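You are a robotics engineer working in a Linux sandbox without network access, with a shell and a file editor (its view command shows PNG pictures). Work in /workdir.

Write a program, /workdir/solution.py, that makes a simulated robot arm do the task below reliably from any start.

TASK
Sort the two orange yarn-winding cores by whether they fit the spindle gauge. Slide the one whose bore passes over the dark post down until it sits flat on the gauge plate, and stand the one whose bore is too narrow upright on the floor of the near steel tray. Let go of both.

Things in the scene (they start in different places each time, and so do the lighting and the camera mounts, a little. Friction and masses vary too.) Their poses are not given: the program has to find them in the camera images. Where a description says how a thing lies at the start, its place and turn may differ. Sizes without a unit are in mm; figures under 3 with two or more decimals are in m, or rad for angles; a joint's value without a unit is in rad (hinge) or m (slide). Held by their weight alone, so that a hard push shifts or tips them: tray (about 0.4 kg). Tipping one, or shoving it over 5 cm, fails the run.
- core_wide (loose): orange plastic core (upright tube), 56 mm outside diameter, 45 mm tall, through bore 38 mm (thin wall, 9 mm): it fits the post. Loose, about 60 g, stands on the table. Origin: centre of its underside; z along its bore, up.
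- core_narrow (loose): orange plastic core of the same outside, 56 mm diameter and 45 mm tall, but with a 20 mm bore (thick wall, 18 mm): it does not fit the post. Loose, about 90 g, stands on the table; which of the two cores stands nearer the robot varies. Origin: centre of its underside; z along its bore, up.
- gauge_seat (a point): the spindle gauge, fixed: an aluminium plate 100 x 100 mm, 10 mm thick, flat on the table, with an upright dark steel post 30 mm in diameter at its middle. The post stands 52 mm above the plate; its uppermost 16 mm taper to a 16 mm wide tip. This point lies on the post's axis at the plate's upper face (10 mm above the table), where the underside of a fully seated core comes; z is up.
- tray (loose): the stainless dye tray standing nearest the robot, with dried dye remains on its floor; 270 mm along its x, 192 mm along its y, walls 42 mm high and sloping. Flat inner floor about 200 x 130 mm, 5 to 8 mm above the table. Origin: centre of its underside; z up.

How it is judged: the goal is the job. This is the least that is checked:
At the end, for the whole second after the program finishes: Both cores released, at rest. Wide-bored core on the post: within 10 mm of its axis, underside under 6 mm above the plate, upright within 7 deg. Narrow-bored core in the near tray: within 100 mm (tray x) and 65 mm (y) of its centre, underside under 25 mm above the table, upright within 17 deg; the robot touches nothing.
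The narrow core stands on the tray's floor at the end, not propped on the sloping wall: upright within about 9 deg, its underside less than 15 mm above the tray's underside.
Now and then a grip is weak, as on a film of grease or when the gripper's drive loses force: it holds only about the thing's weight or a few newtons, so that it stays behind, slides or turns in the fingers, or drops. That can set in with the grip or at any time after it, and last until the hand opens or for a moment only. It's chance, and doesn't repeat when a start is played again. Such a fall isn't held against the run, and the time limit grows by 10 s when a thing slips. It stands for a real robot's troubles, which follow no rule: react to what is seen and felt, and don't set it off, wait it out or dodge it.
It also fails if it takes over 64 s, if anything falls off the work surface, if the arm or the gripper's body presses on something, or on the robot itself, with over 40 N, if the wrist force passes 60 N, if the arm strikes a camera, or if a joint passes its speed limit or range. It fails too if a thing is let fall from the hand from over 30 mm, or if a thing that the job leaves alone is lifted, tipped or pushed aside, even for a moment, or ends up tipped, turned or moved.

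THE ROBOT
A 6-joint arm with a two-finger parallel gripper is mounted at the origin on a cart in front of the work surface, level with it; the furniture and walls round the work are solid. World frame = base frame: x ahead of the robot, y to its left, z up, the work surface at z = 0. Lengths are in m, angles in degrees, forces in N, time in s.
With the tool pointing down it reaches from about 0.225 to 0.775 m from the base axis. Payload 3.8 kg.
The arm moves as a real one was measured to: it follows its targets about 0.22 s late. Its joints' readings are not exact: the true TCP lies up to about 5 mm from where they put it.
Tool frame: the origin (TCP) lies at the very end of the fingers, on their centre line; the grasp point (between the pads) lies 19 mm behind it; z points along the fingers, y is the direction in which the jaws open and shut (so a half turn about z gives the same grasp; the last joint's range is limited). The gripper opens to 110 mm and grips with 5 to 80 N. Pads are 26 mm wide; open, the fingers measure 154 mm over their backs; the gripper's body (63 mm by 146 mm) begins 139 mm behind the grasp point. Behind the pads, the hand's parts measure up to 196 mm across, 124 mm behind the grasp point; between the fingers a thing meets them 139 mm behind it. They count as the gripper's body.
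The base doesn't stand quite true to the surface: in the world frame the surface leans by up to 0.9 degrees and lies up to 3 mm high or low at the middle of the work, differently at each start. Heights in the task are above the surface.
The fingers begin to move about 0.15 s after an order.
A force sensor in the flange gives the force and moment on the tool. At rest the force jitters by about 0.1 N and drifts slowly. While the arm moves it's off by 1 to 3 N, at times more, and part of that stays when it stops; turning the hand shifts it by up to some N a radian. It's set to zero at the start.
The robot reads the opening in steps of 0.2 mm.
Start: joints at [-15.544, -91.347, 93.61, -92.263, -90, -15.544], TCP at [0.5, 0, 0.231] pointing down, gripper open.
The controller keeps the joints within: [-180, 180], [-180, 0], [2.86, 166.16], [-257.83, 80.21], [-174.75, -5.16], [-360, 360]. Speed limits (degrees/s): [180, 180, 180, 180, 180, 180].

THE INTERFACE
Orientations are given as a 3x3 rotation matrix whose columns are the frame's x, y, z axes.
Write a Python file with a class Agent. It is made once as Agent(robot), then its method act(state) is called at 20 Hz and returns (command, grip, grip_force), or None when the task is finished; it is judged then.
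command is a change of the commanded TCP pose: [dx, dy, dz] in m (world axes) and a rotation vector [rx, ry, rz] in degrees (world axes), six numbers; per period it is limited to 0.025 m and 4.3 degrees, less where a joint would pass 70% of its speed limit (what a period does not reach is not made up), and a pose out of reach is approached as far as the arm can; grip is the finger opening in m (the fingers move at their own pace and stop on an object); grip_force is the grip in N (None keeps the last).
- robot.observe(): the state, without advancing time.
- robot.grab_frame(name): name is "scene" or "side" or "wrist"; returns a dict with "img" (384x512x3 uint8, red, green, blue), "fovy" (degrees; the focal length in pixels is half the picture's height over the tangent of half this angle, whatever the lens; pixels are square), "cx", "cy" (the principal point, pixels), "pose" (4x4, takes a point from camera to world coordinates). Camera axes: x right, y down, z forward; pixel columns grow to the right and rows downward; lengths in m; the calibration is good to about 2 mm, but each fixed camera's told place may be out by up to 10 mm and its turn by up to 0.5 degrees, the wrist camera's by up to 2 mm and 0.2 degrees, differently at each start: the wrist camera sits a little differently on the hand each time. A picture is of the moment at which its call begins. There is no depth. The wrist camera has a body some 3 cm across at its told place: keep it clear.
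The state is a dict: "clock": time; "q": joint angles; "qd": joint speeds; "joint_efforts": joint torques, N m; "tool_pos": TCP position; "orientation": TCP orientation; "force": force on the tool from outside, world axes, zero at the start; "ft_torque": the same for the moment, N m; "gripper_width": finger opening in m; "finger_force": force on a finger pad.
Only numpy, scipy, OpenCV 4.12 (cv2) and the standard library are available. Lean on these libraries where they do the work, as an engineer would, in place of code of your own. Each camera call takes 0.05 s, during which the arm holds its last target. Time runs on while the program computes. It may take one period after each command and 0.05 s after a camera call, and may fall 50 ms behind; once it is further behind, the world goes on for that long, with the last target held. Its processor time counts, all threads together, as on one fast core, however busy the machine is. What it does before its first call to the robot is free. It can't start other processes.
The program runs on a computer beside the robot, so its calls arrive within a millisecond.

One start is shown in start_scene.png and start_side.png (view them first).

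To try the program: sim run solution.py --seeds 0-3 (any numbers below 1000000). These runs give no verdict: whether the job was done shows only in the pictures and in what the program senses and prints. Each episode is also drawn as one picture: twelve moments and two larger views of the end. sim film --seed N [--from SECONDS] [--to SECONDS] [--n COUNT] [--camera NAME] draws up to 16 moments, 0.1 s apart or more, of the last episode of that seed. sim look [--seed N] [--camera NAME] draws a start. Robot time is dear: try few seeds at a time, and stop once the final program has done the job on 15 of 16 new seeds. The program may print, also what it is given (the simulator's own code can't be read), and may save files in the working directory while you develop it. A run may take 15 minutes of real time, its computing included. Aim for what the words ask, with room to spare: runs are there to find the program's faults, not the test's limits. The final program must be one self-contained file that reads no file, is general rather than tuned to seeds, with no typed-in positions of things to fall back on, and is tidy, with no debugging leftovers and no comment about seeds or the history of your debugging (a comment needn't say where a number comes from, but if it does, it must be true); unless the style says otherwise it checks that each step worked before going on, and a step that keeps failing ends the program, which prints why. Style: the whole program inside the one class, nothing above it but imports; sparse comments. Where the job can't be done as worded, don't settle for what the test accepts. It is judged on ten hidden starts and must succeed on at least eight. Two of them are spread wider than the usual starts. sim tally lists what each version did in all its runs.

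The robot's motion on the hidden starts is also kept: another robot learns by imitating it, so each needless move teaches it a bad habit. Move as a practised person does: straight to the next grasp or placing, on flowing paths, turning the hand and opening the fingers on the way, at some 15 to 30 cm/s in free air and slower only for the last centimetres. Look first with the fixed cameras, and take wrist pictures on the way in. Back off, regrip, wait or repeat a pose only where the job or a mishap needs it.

View /workdir/start_scene.png

View /workdir/start_side.png

```bash
cd /workdir; ls -la; sim --help; sim run --help; sim look --help; sim film --help; nproc; python3 -c "import cv2,scipy,numpy,sys;print(cv2.__version__,scipy.__version__,numpy.__version__,sys.version)"
```

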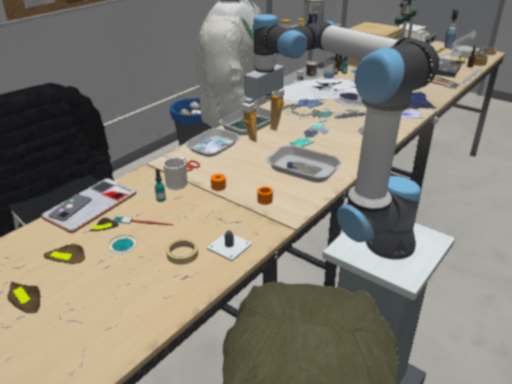

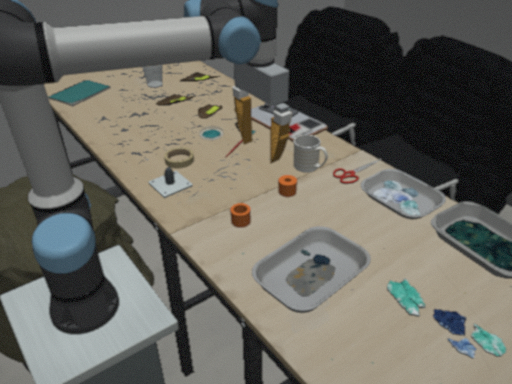

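```text
total 576
drwxr-xr-x  3 agent agent   4096 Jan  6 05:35 .
drwxr-xr-x 23 root  root    4096 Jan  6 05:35 ..
drwxr-xr-x  2 agent agent   4096 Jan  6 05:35 pics
-rw-r--r--  1 agent agent 243839 Jan  1  1970 start_scene.png
-rw-r--r--  1 agent agent 330701 Jan  1  1970 start_side.png
usage: sim [-h] {run,look,film,tally} ...

positional arguments:
  {run,look,film,tally}

options:
  -h, --help            show this help message and exit
usage: sim run [-h] [--seeds SEEDS] [--film] program

positional arguments:
  program

options:
  -h, --help     show this help message and exit
  --seeds SEEDS
  --film
usage: sim look [-h] [--seed SEED] [--camera CAMERA]

options:
  -h, --help       show this help message and exit
  --seed SEED
  --camera CAMERA
usage: sim film [-h] [--seed SEED] [--from START] [--to STOP] [--n N]
                [--camera CAMERA]

options:
  -h, --help       show this help message and exit
  --seed SEED
  --from START
  --to STOP
  --n N
  --camera CAMERA
4
4.12.0 1.16.1 2.3.5 3.13.15 (main, Aug  5 2026, 12:25:43) [GCC 15.3.0]
```

```bash
cd /workdir; mkdir -p dev data; cat > dev/cap.py <<'E'
import numpy as np, pickle, time, os
class Agent:
    def __init__(s, robot):
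        s.r=robot
        d={n:robot.grab_frame(n) for n in ("scene","side","wrist")}
        d['state']=robot.observe()
        k=len([f for f in os.listdir('/workdir/data') if f.startswith('start')])
        pickle.dump(d,open(f'/workdir/data/start{k}.pkl','wb'))
        np.set_printoptions(precision=4,suppress=True)
        if k==0: print(d['state'])
        for n in ("scene","side","wrist"): print(n,{a:b for a,b in d[n].items() if a!='img'})
    def act(s,st): return None
E
sim run dev/cap.py --seeds 0-1; ls data pics
```

```text
seed 0: ran (1.45 s)
  peaks (forces smoothed over 0.04 s; joint_speed as a share of its limit): {'wrist_N': 0.02, 'joint_speed': 0.0}
  printed:
    scene {'fovy': 42.21409267254147, 'cx': 249.9789590851383, 'cy': 186.0143232688713, 'pose': array([[-0.8026, -0.3024,  0.5142, -0.415 ],
           [-0.5959,  0.4455, -0.6681,  1.2276],
           [-0.0271, -0.8427, -0.5378,  0.9807],
           [ 0.    ,  0.    ,  0.    ,  1.    ]])}
    side {'fovy': 42.582462522823036, 'cx': 257.1692098804557, 'cy': 193.39849196385114, 'pose': array([[ 0.8058, -0.3633,  0.4676, -0.1418],
           [-0.5915, -0.4562,  0.6648, -0.8691],
           [-0.0282, -0.8123, -0.5825,  0.8528],
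           [ 0.    ,  0.    ,  0.    ,  1.    ]])}
    wrist {'fovy': 60.094149055941934, 'cx': 251.39036928252852, 'cy': 188.87694671526052, 'pose': array([[ 0.0006, -0.9772, -0.2123,  0.5714],
           [-1.    , -0.0009,  0.0011, -0.012 ],
           [-0.0012,  0.2123, -0.9772,  0.4527],
           [ 0.    ,  0.    ,  0.    ,  1.    ]])}
seed 1: ran (1.45 s)
  peaks (forces smoothed over 0.04 s; joint_speed as a share of its limit): {'wrist_N': 0.03, 'joint_speed': 0.0}
  printed:
    {'clock': 0.15, 'q': array([-15.5441, -91.3464,  93.6098, -92.2636, -90.0002, -15.5441]), 'qd': array([ 0.0085, -0.1345, -0.1226,  0.0003,  0.0849,  0.2097]), 'joint_efforts': array([ -0.1672, -23.0755, -24.5822,  -2.7905,   0.0597,   0.0269]), 'tool_pos': array([0.5   , 0.    , 0.2311]), 'orientation': array([[-1.,  0.,  0.],
           [ 0.,  1., -0.],
           [-0., -0., -1.]]), 'force': array([ 0.0715, -0.0027,  0.0266]), 'ft_torque': array([0.0081, 0.0003, 0.0003]), 'finger_force': 0.0, 'gripper_width': 0.110378}
    scene {'fovy': 42.21409267254147, 'cx': 249.9789590851383, 'cy': 186.0143232688713, 'pose': array([[-0.7808, -0.3379,  0.5255, -0.3853],
           [-0.6247,  0.4166, -0.6604,  1.2561],
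           [ 0.0043, -0.8439, -0.5364,  0.9771],
           [ 0.    ,  0.    ,  0.    ,  1.    ]])}
    side {'fovy': 42.582462522823036, 'cx': 257.1692098804557, 'cy': 193.39849196385114, 'pose': array([[ 0.8119, -0.374 ,  0.4482, -0.1133],
           [-0.5834, -0.495 ,  0.6438, -0.8566],
           [-0.0189, -0.7843, -0.6201,  0.89  ],
           [ 0.    ,  0.    ,  0.    ,  1.    ]])}
    wrist {'fovy': 60.094149055941934, 'cx': 251.39036928252852, 'cy': 188.87694671526052, 'pose': array([[ 0.0006, -0.9772, -0.2123,  0.5714],
           [-1.    , -0.0009,  0.0011, -0.012 ],
           [-0.0012,  0.2123, -0.9772,  0.4527],
           [ 0.    ,  0.    ,  0.    ,  1.    ]])}
2 run
data:
start0.pkl
start1.pkl

pics:
```

```bash
cd /workdir; rm data/*; cat > dev/cap.py <<'E'
import numpy as np, pickle
class Agent:
    def __init__(s, robot):
        d={n:robot.grab_frame(n) for n in ("scene","side","wrist")}
        d['state']=robot.observe()
        k='%05d'%int(abs(d['scene']['pose'][0,3])*1e5)
        pickle.dump(d,open(f'/workdir/data/start_{k}.pkl','wb'))
        print(k)
    def act(s,st): return None
E
sim run dev/cap.py --seeds 0-11 > dev/cap.log; python3 - <<'E'
import re,os,pickle,cv2,numpy as np
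t=open('dev/cap.log').read()
for s,k in re.findall(r'seed (\d+):.*?printed:\s+(\d+)',t,re.S): os.rename(f'data/start_{k}.pkl',f'data/s{s}.pkl')
for n in ('scene','side','wrist'):
    ims=[pickle.load(open(f'data/s{s}.pkl','rb'))[n]['img'][...,::-1] for s in range(12)]
    cv2.imwrite(f'pics/all_{n}.png',np.vstack([np.hstack(ims[i:i+4]) for i in (0,4,8)]))
E
ls data pics
```

View /workdir/pics/all_scene.png

View /workdir/pics/all_side.png

View /workdir/pics/all_wrist.png

```text
data:
s0.pkl
s1.pkl
s10.pkl
s11.pkl
s2.pkl
s3.pkl
s4.pkl
s5.pkl
s6.pkl
s7.pkl
s8.pkl
s9.pkl

pics:
all_scene.png
all_side.png
all_wrist.png
```

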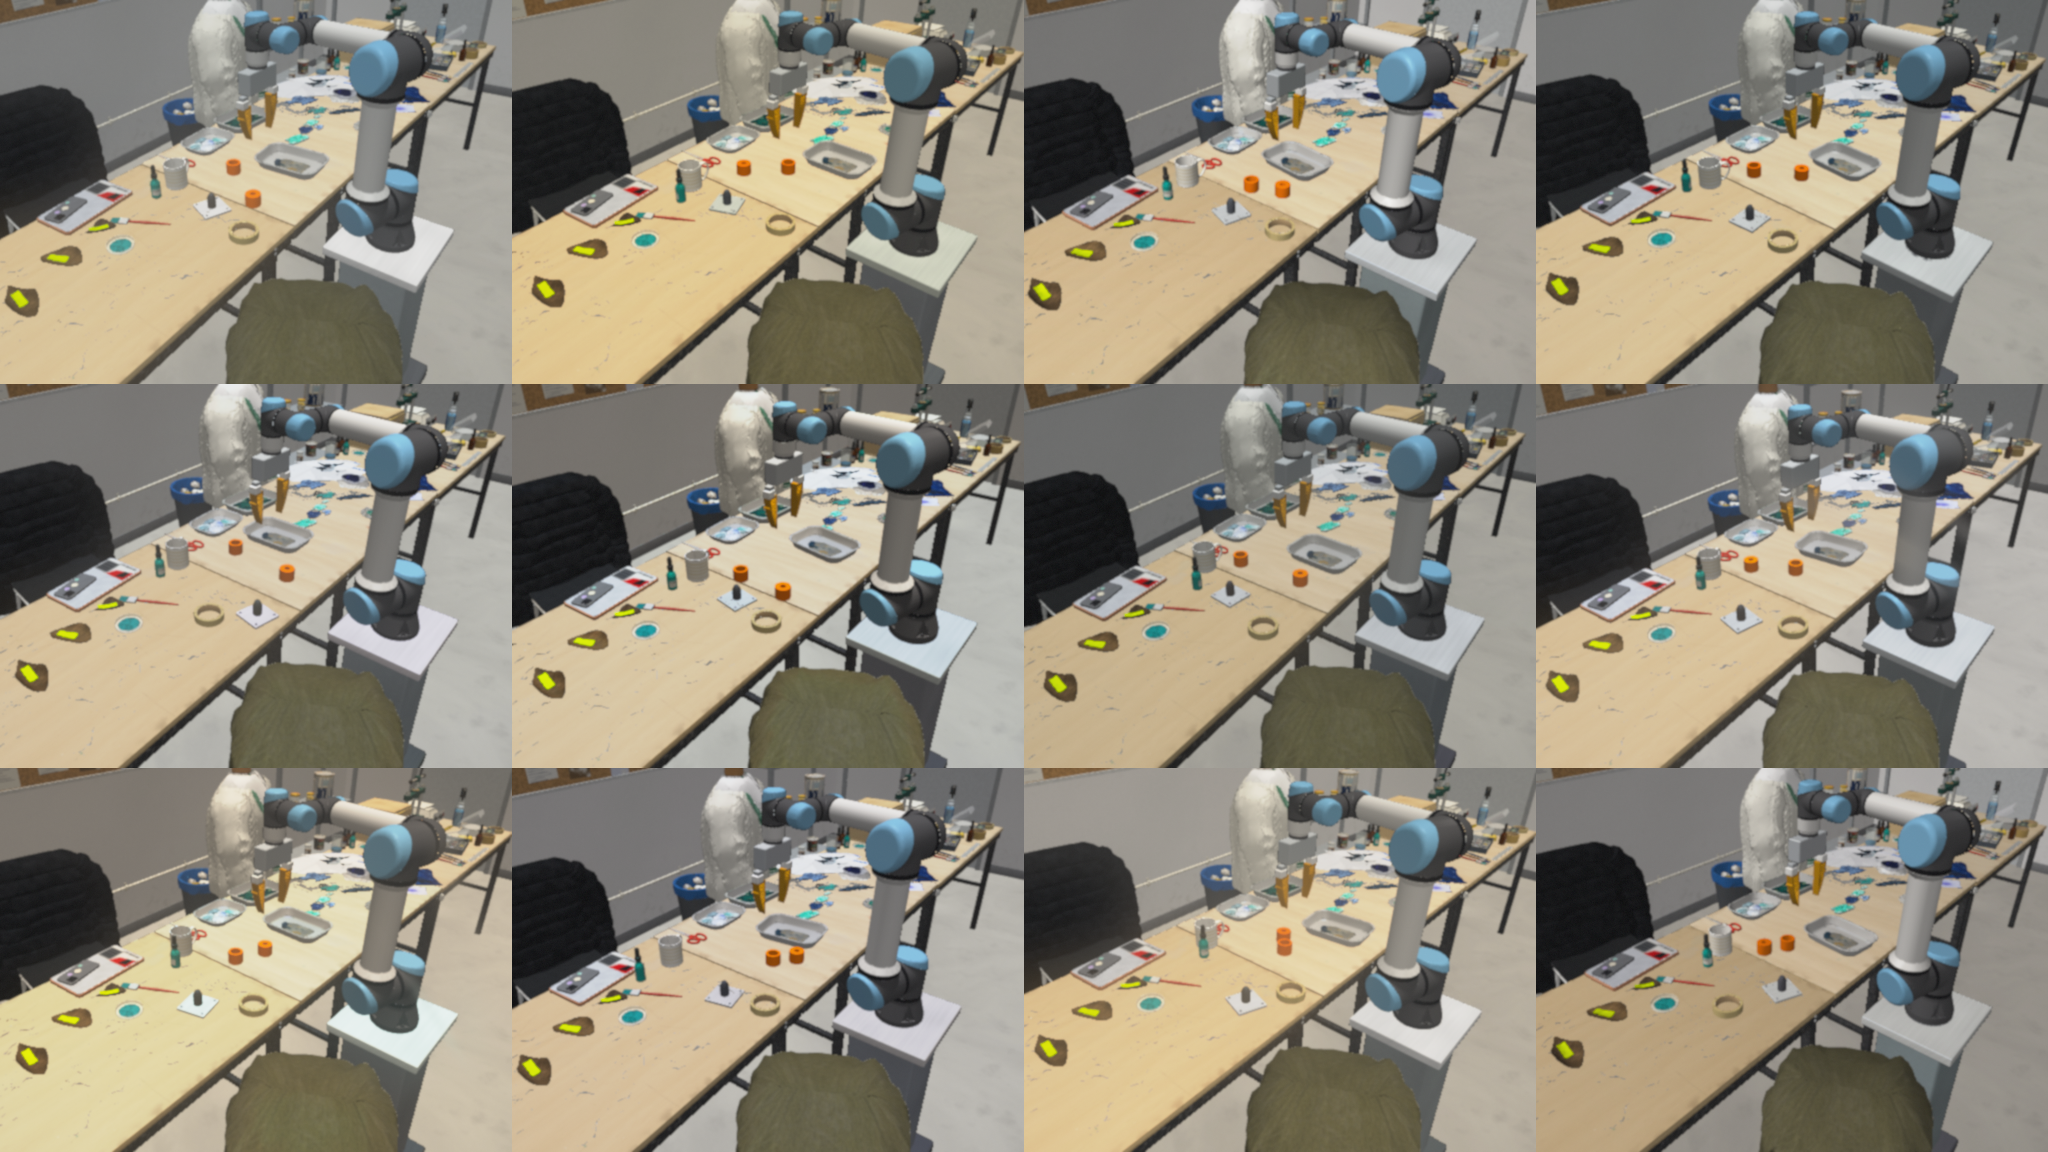

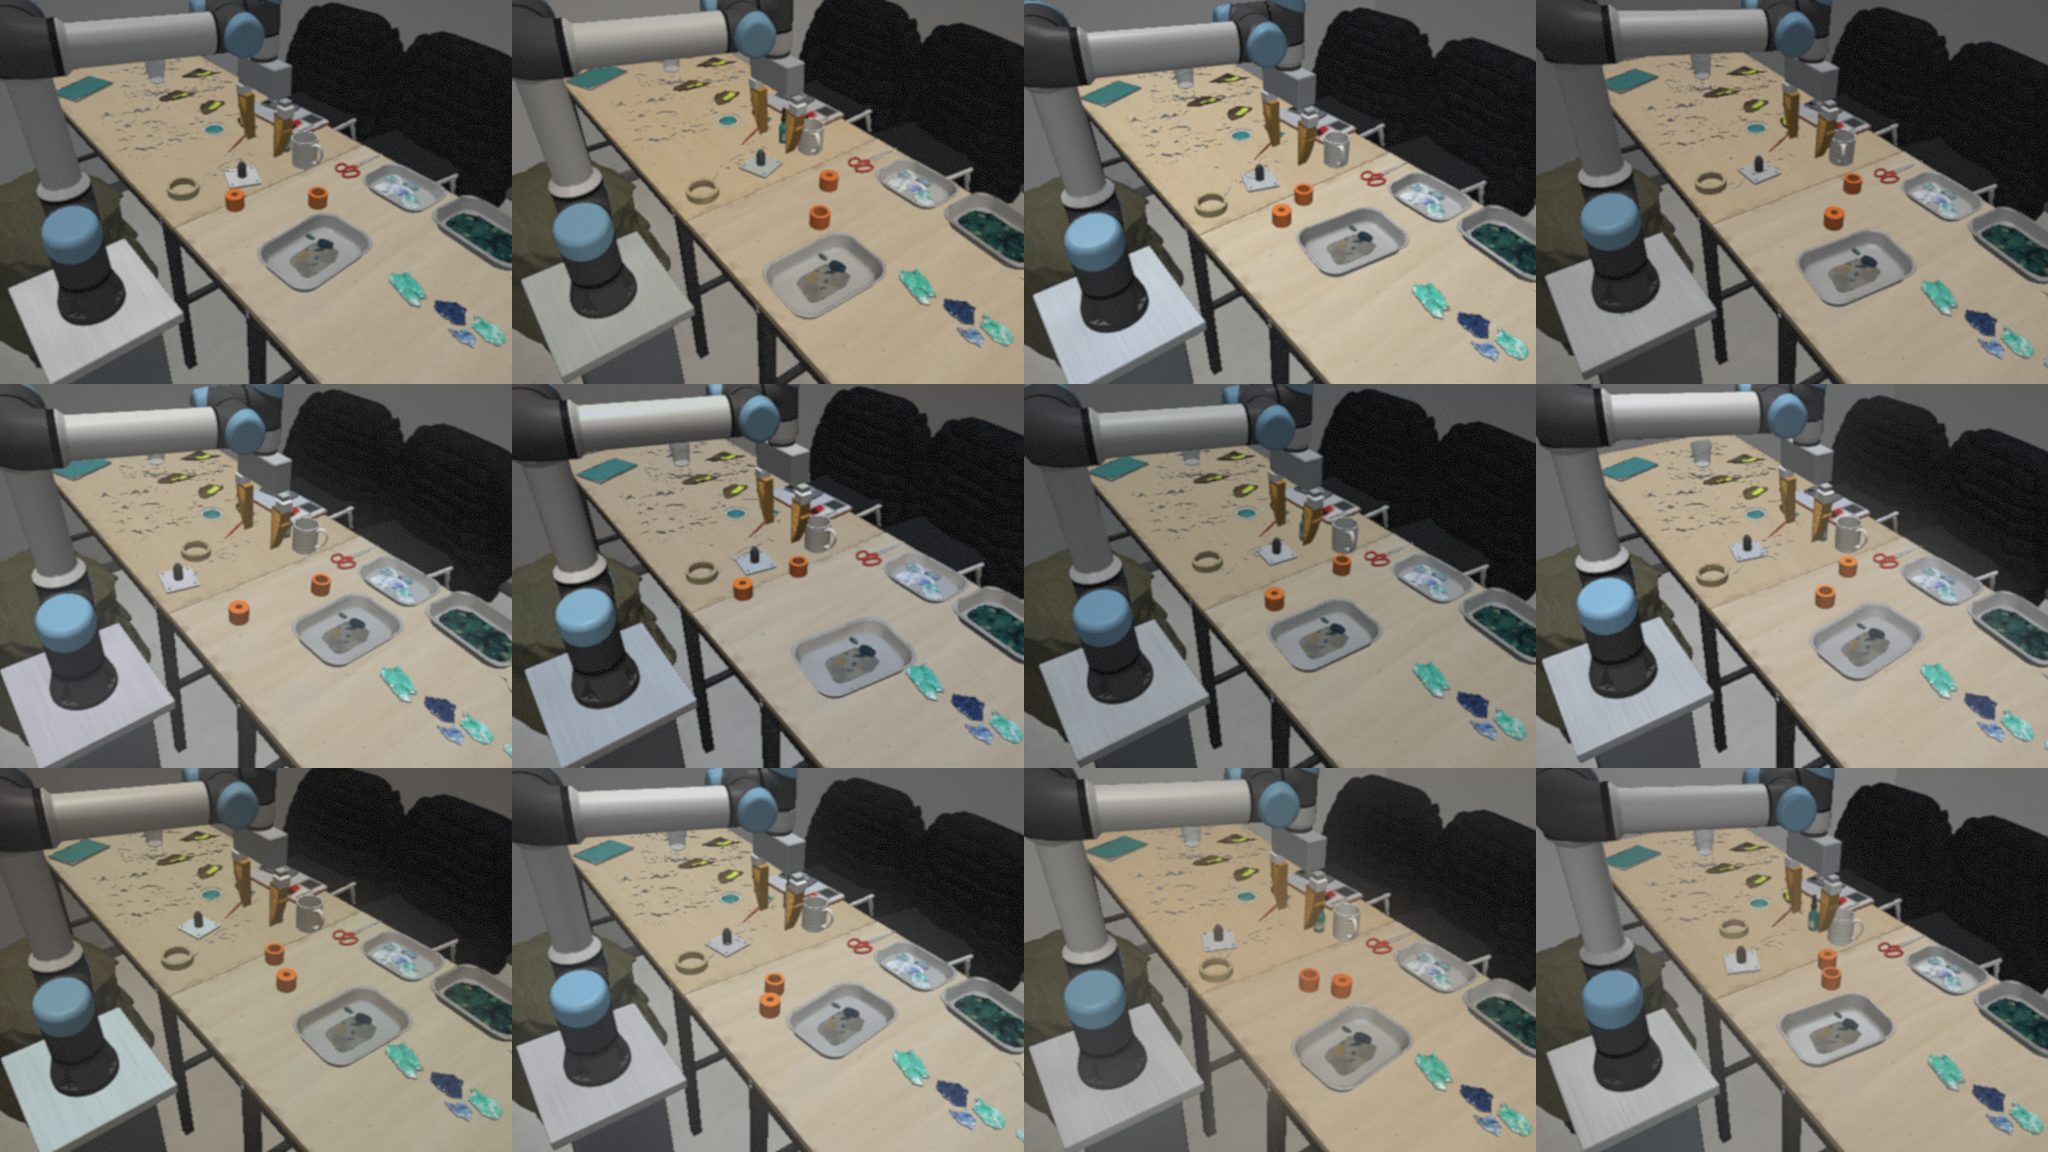

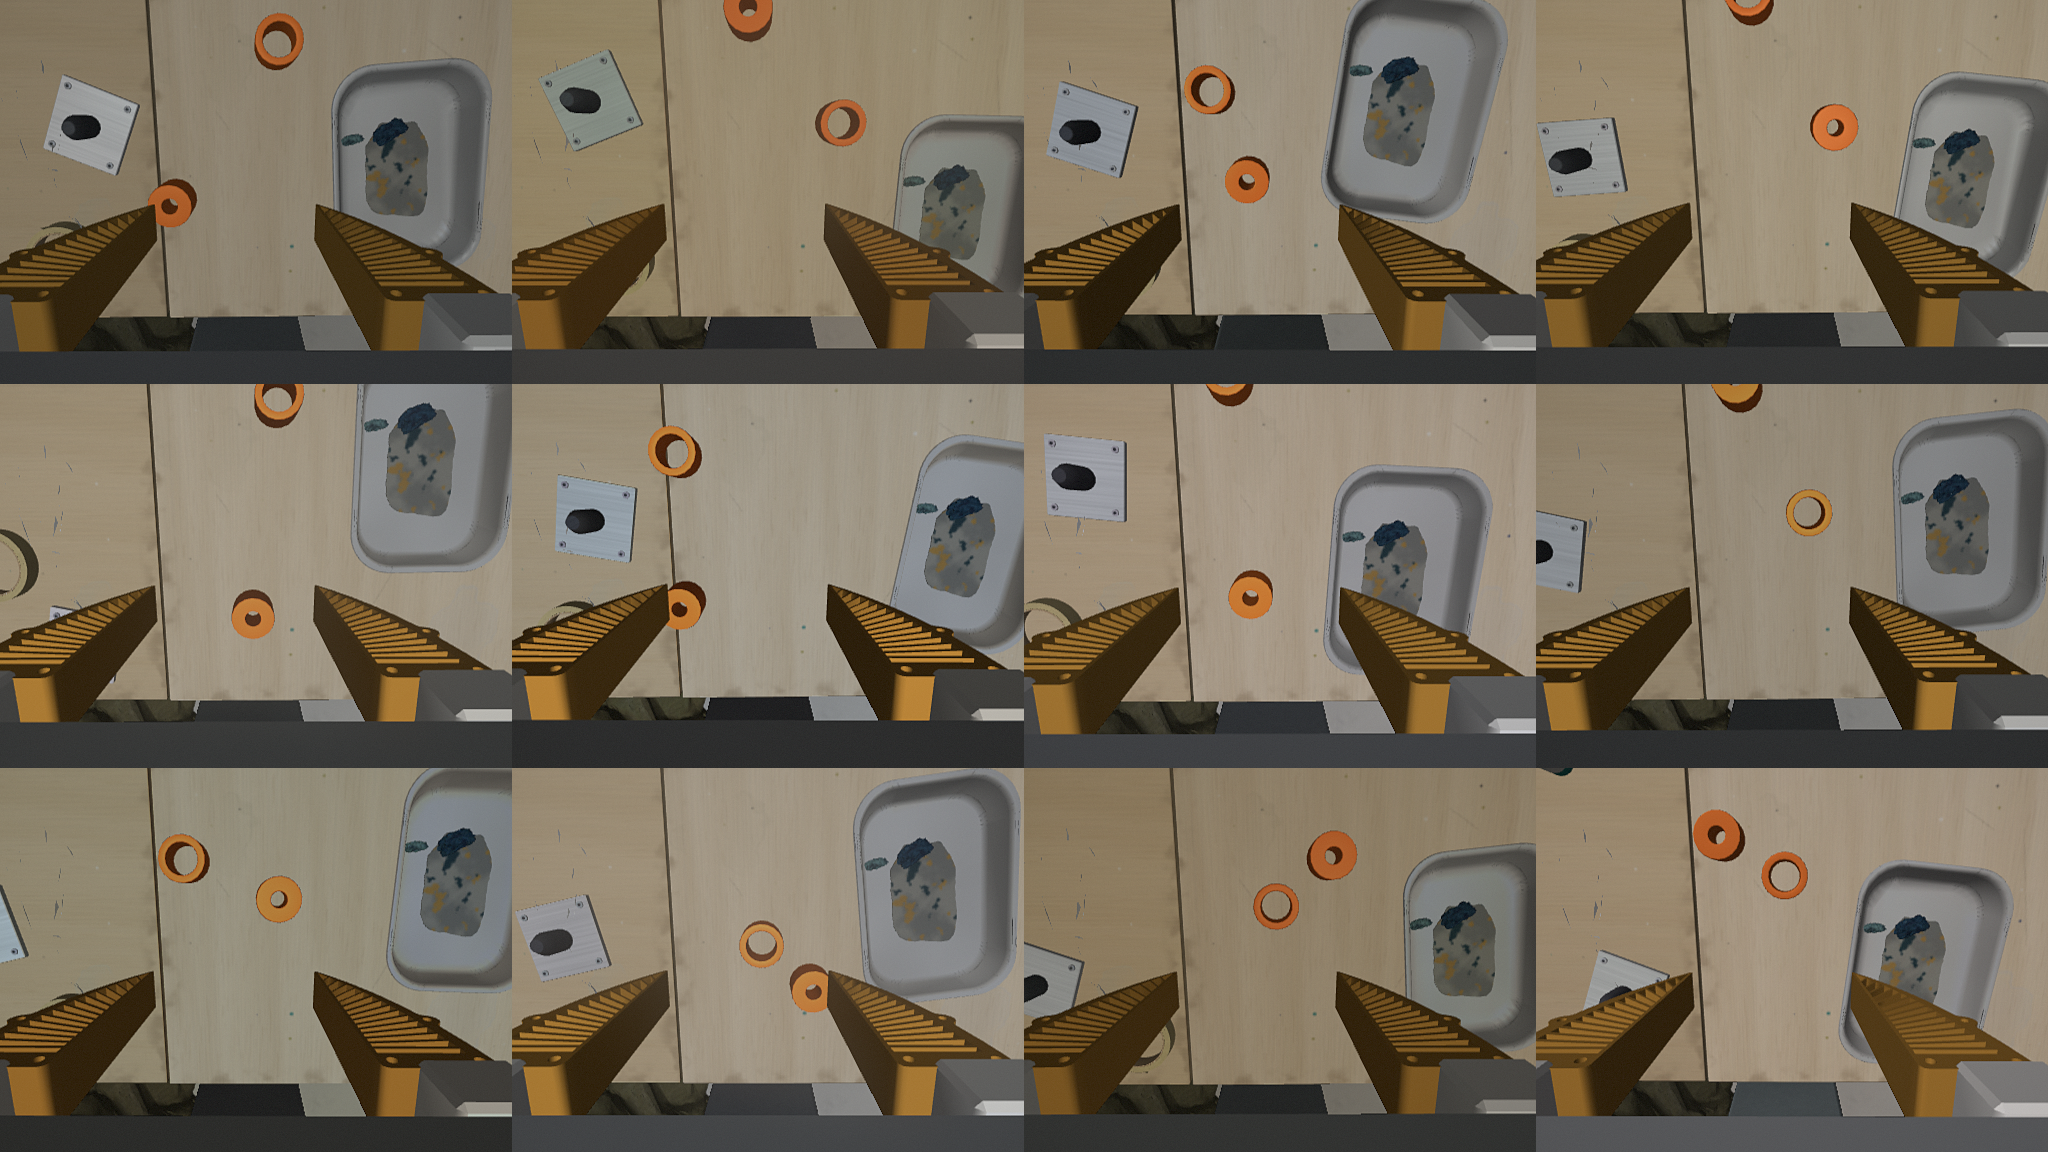

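```bash
cd /workdir; cat > dev/u.py <<'E'
import pickle,cv2,numpy as np
def load(s): return pickle.load(open(f'/workdir/data/s{s}.pkl','rb'))
def K(fr):
    f=192/np.tan(np.radians(fr['fovy'])/2); return np.array([[f,0,fr['cx']],[0,f,fr['cy']],[0,0,1]])
def P(fr): return K(fr)@np.linalg.inv(fr['pose'])[:3]
def top(fr,z=0,res=.002,x=(.15,.9),y=(-.6,.6)):
    A=np.array([[0,-res,x[1]],[-res,0,y[1]],[0,0,z],[0,0,1]])
    return cv2.warpPerspective(fr['img'],P(fr)@A,(int((y[1]-y[0])/res),int((x[1]-x[0])/res)),flags=cv2.INTER_LINEAR|cv2.WARP_INVERSE_MAP)
E
python3 - <<'E'
import sys; sys.path.insert(0,'dev')
from u import *
rows=[]
for s in (0,5,9,11):
    d=load(s); rows.append(np.hstack([top(d[n]) for n in ('scene','side','wrist')]))
cv2.imwrite('pics/t.png',np.vstack(rows)[...,::-1])
rows=[]
for s in (0,10,11):
    d=load(s); rows.append(np.hstack([cv2.resize(d['scene']['img'][120:260,140:350],None,fx=4,fy=4,interpolation=cv2.INTER_CUBIC),cv2.resize(d['side']['img'][130:270,150:360],None,fx=4,fy=4,interpolation=cv2.INTER_CUBIC)]))
cv2.imwrite('pics/z.png',np.vstack(rows)[...,::-1])
cv2.imwrite('pics/w.png',cv2.resize(load(0)['wrist']['img'],None,fx=3,fy=3,interpolation=cv2.INTER_CUBIC)[...,::-1])
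E
```

View /workdir/pics/t.png

View /workdir/pics/z.png

View /workdir/pics/w.png

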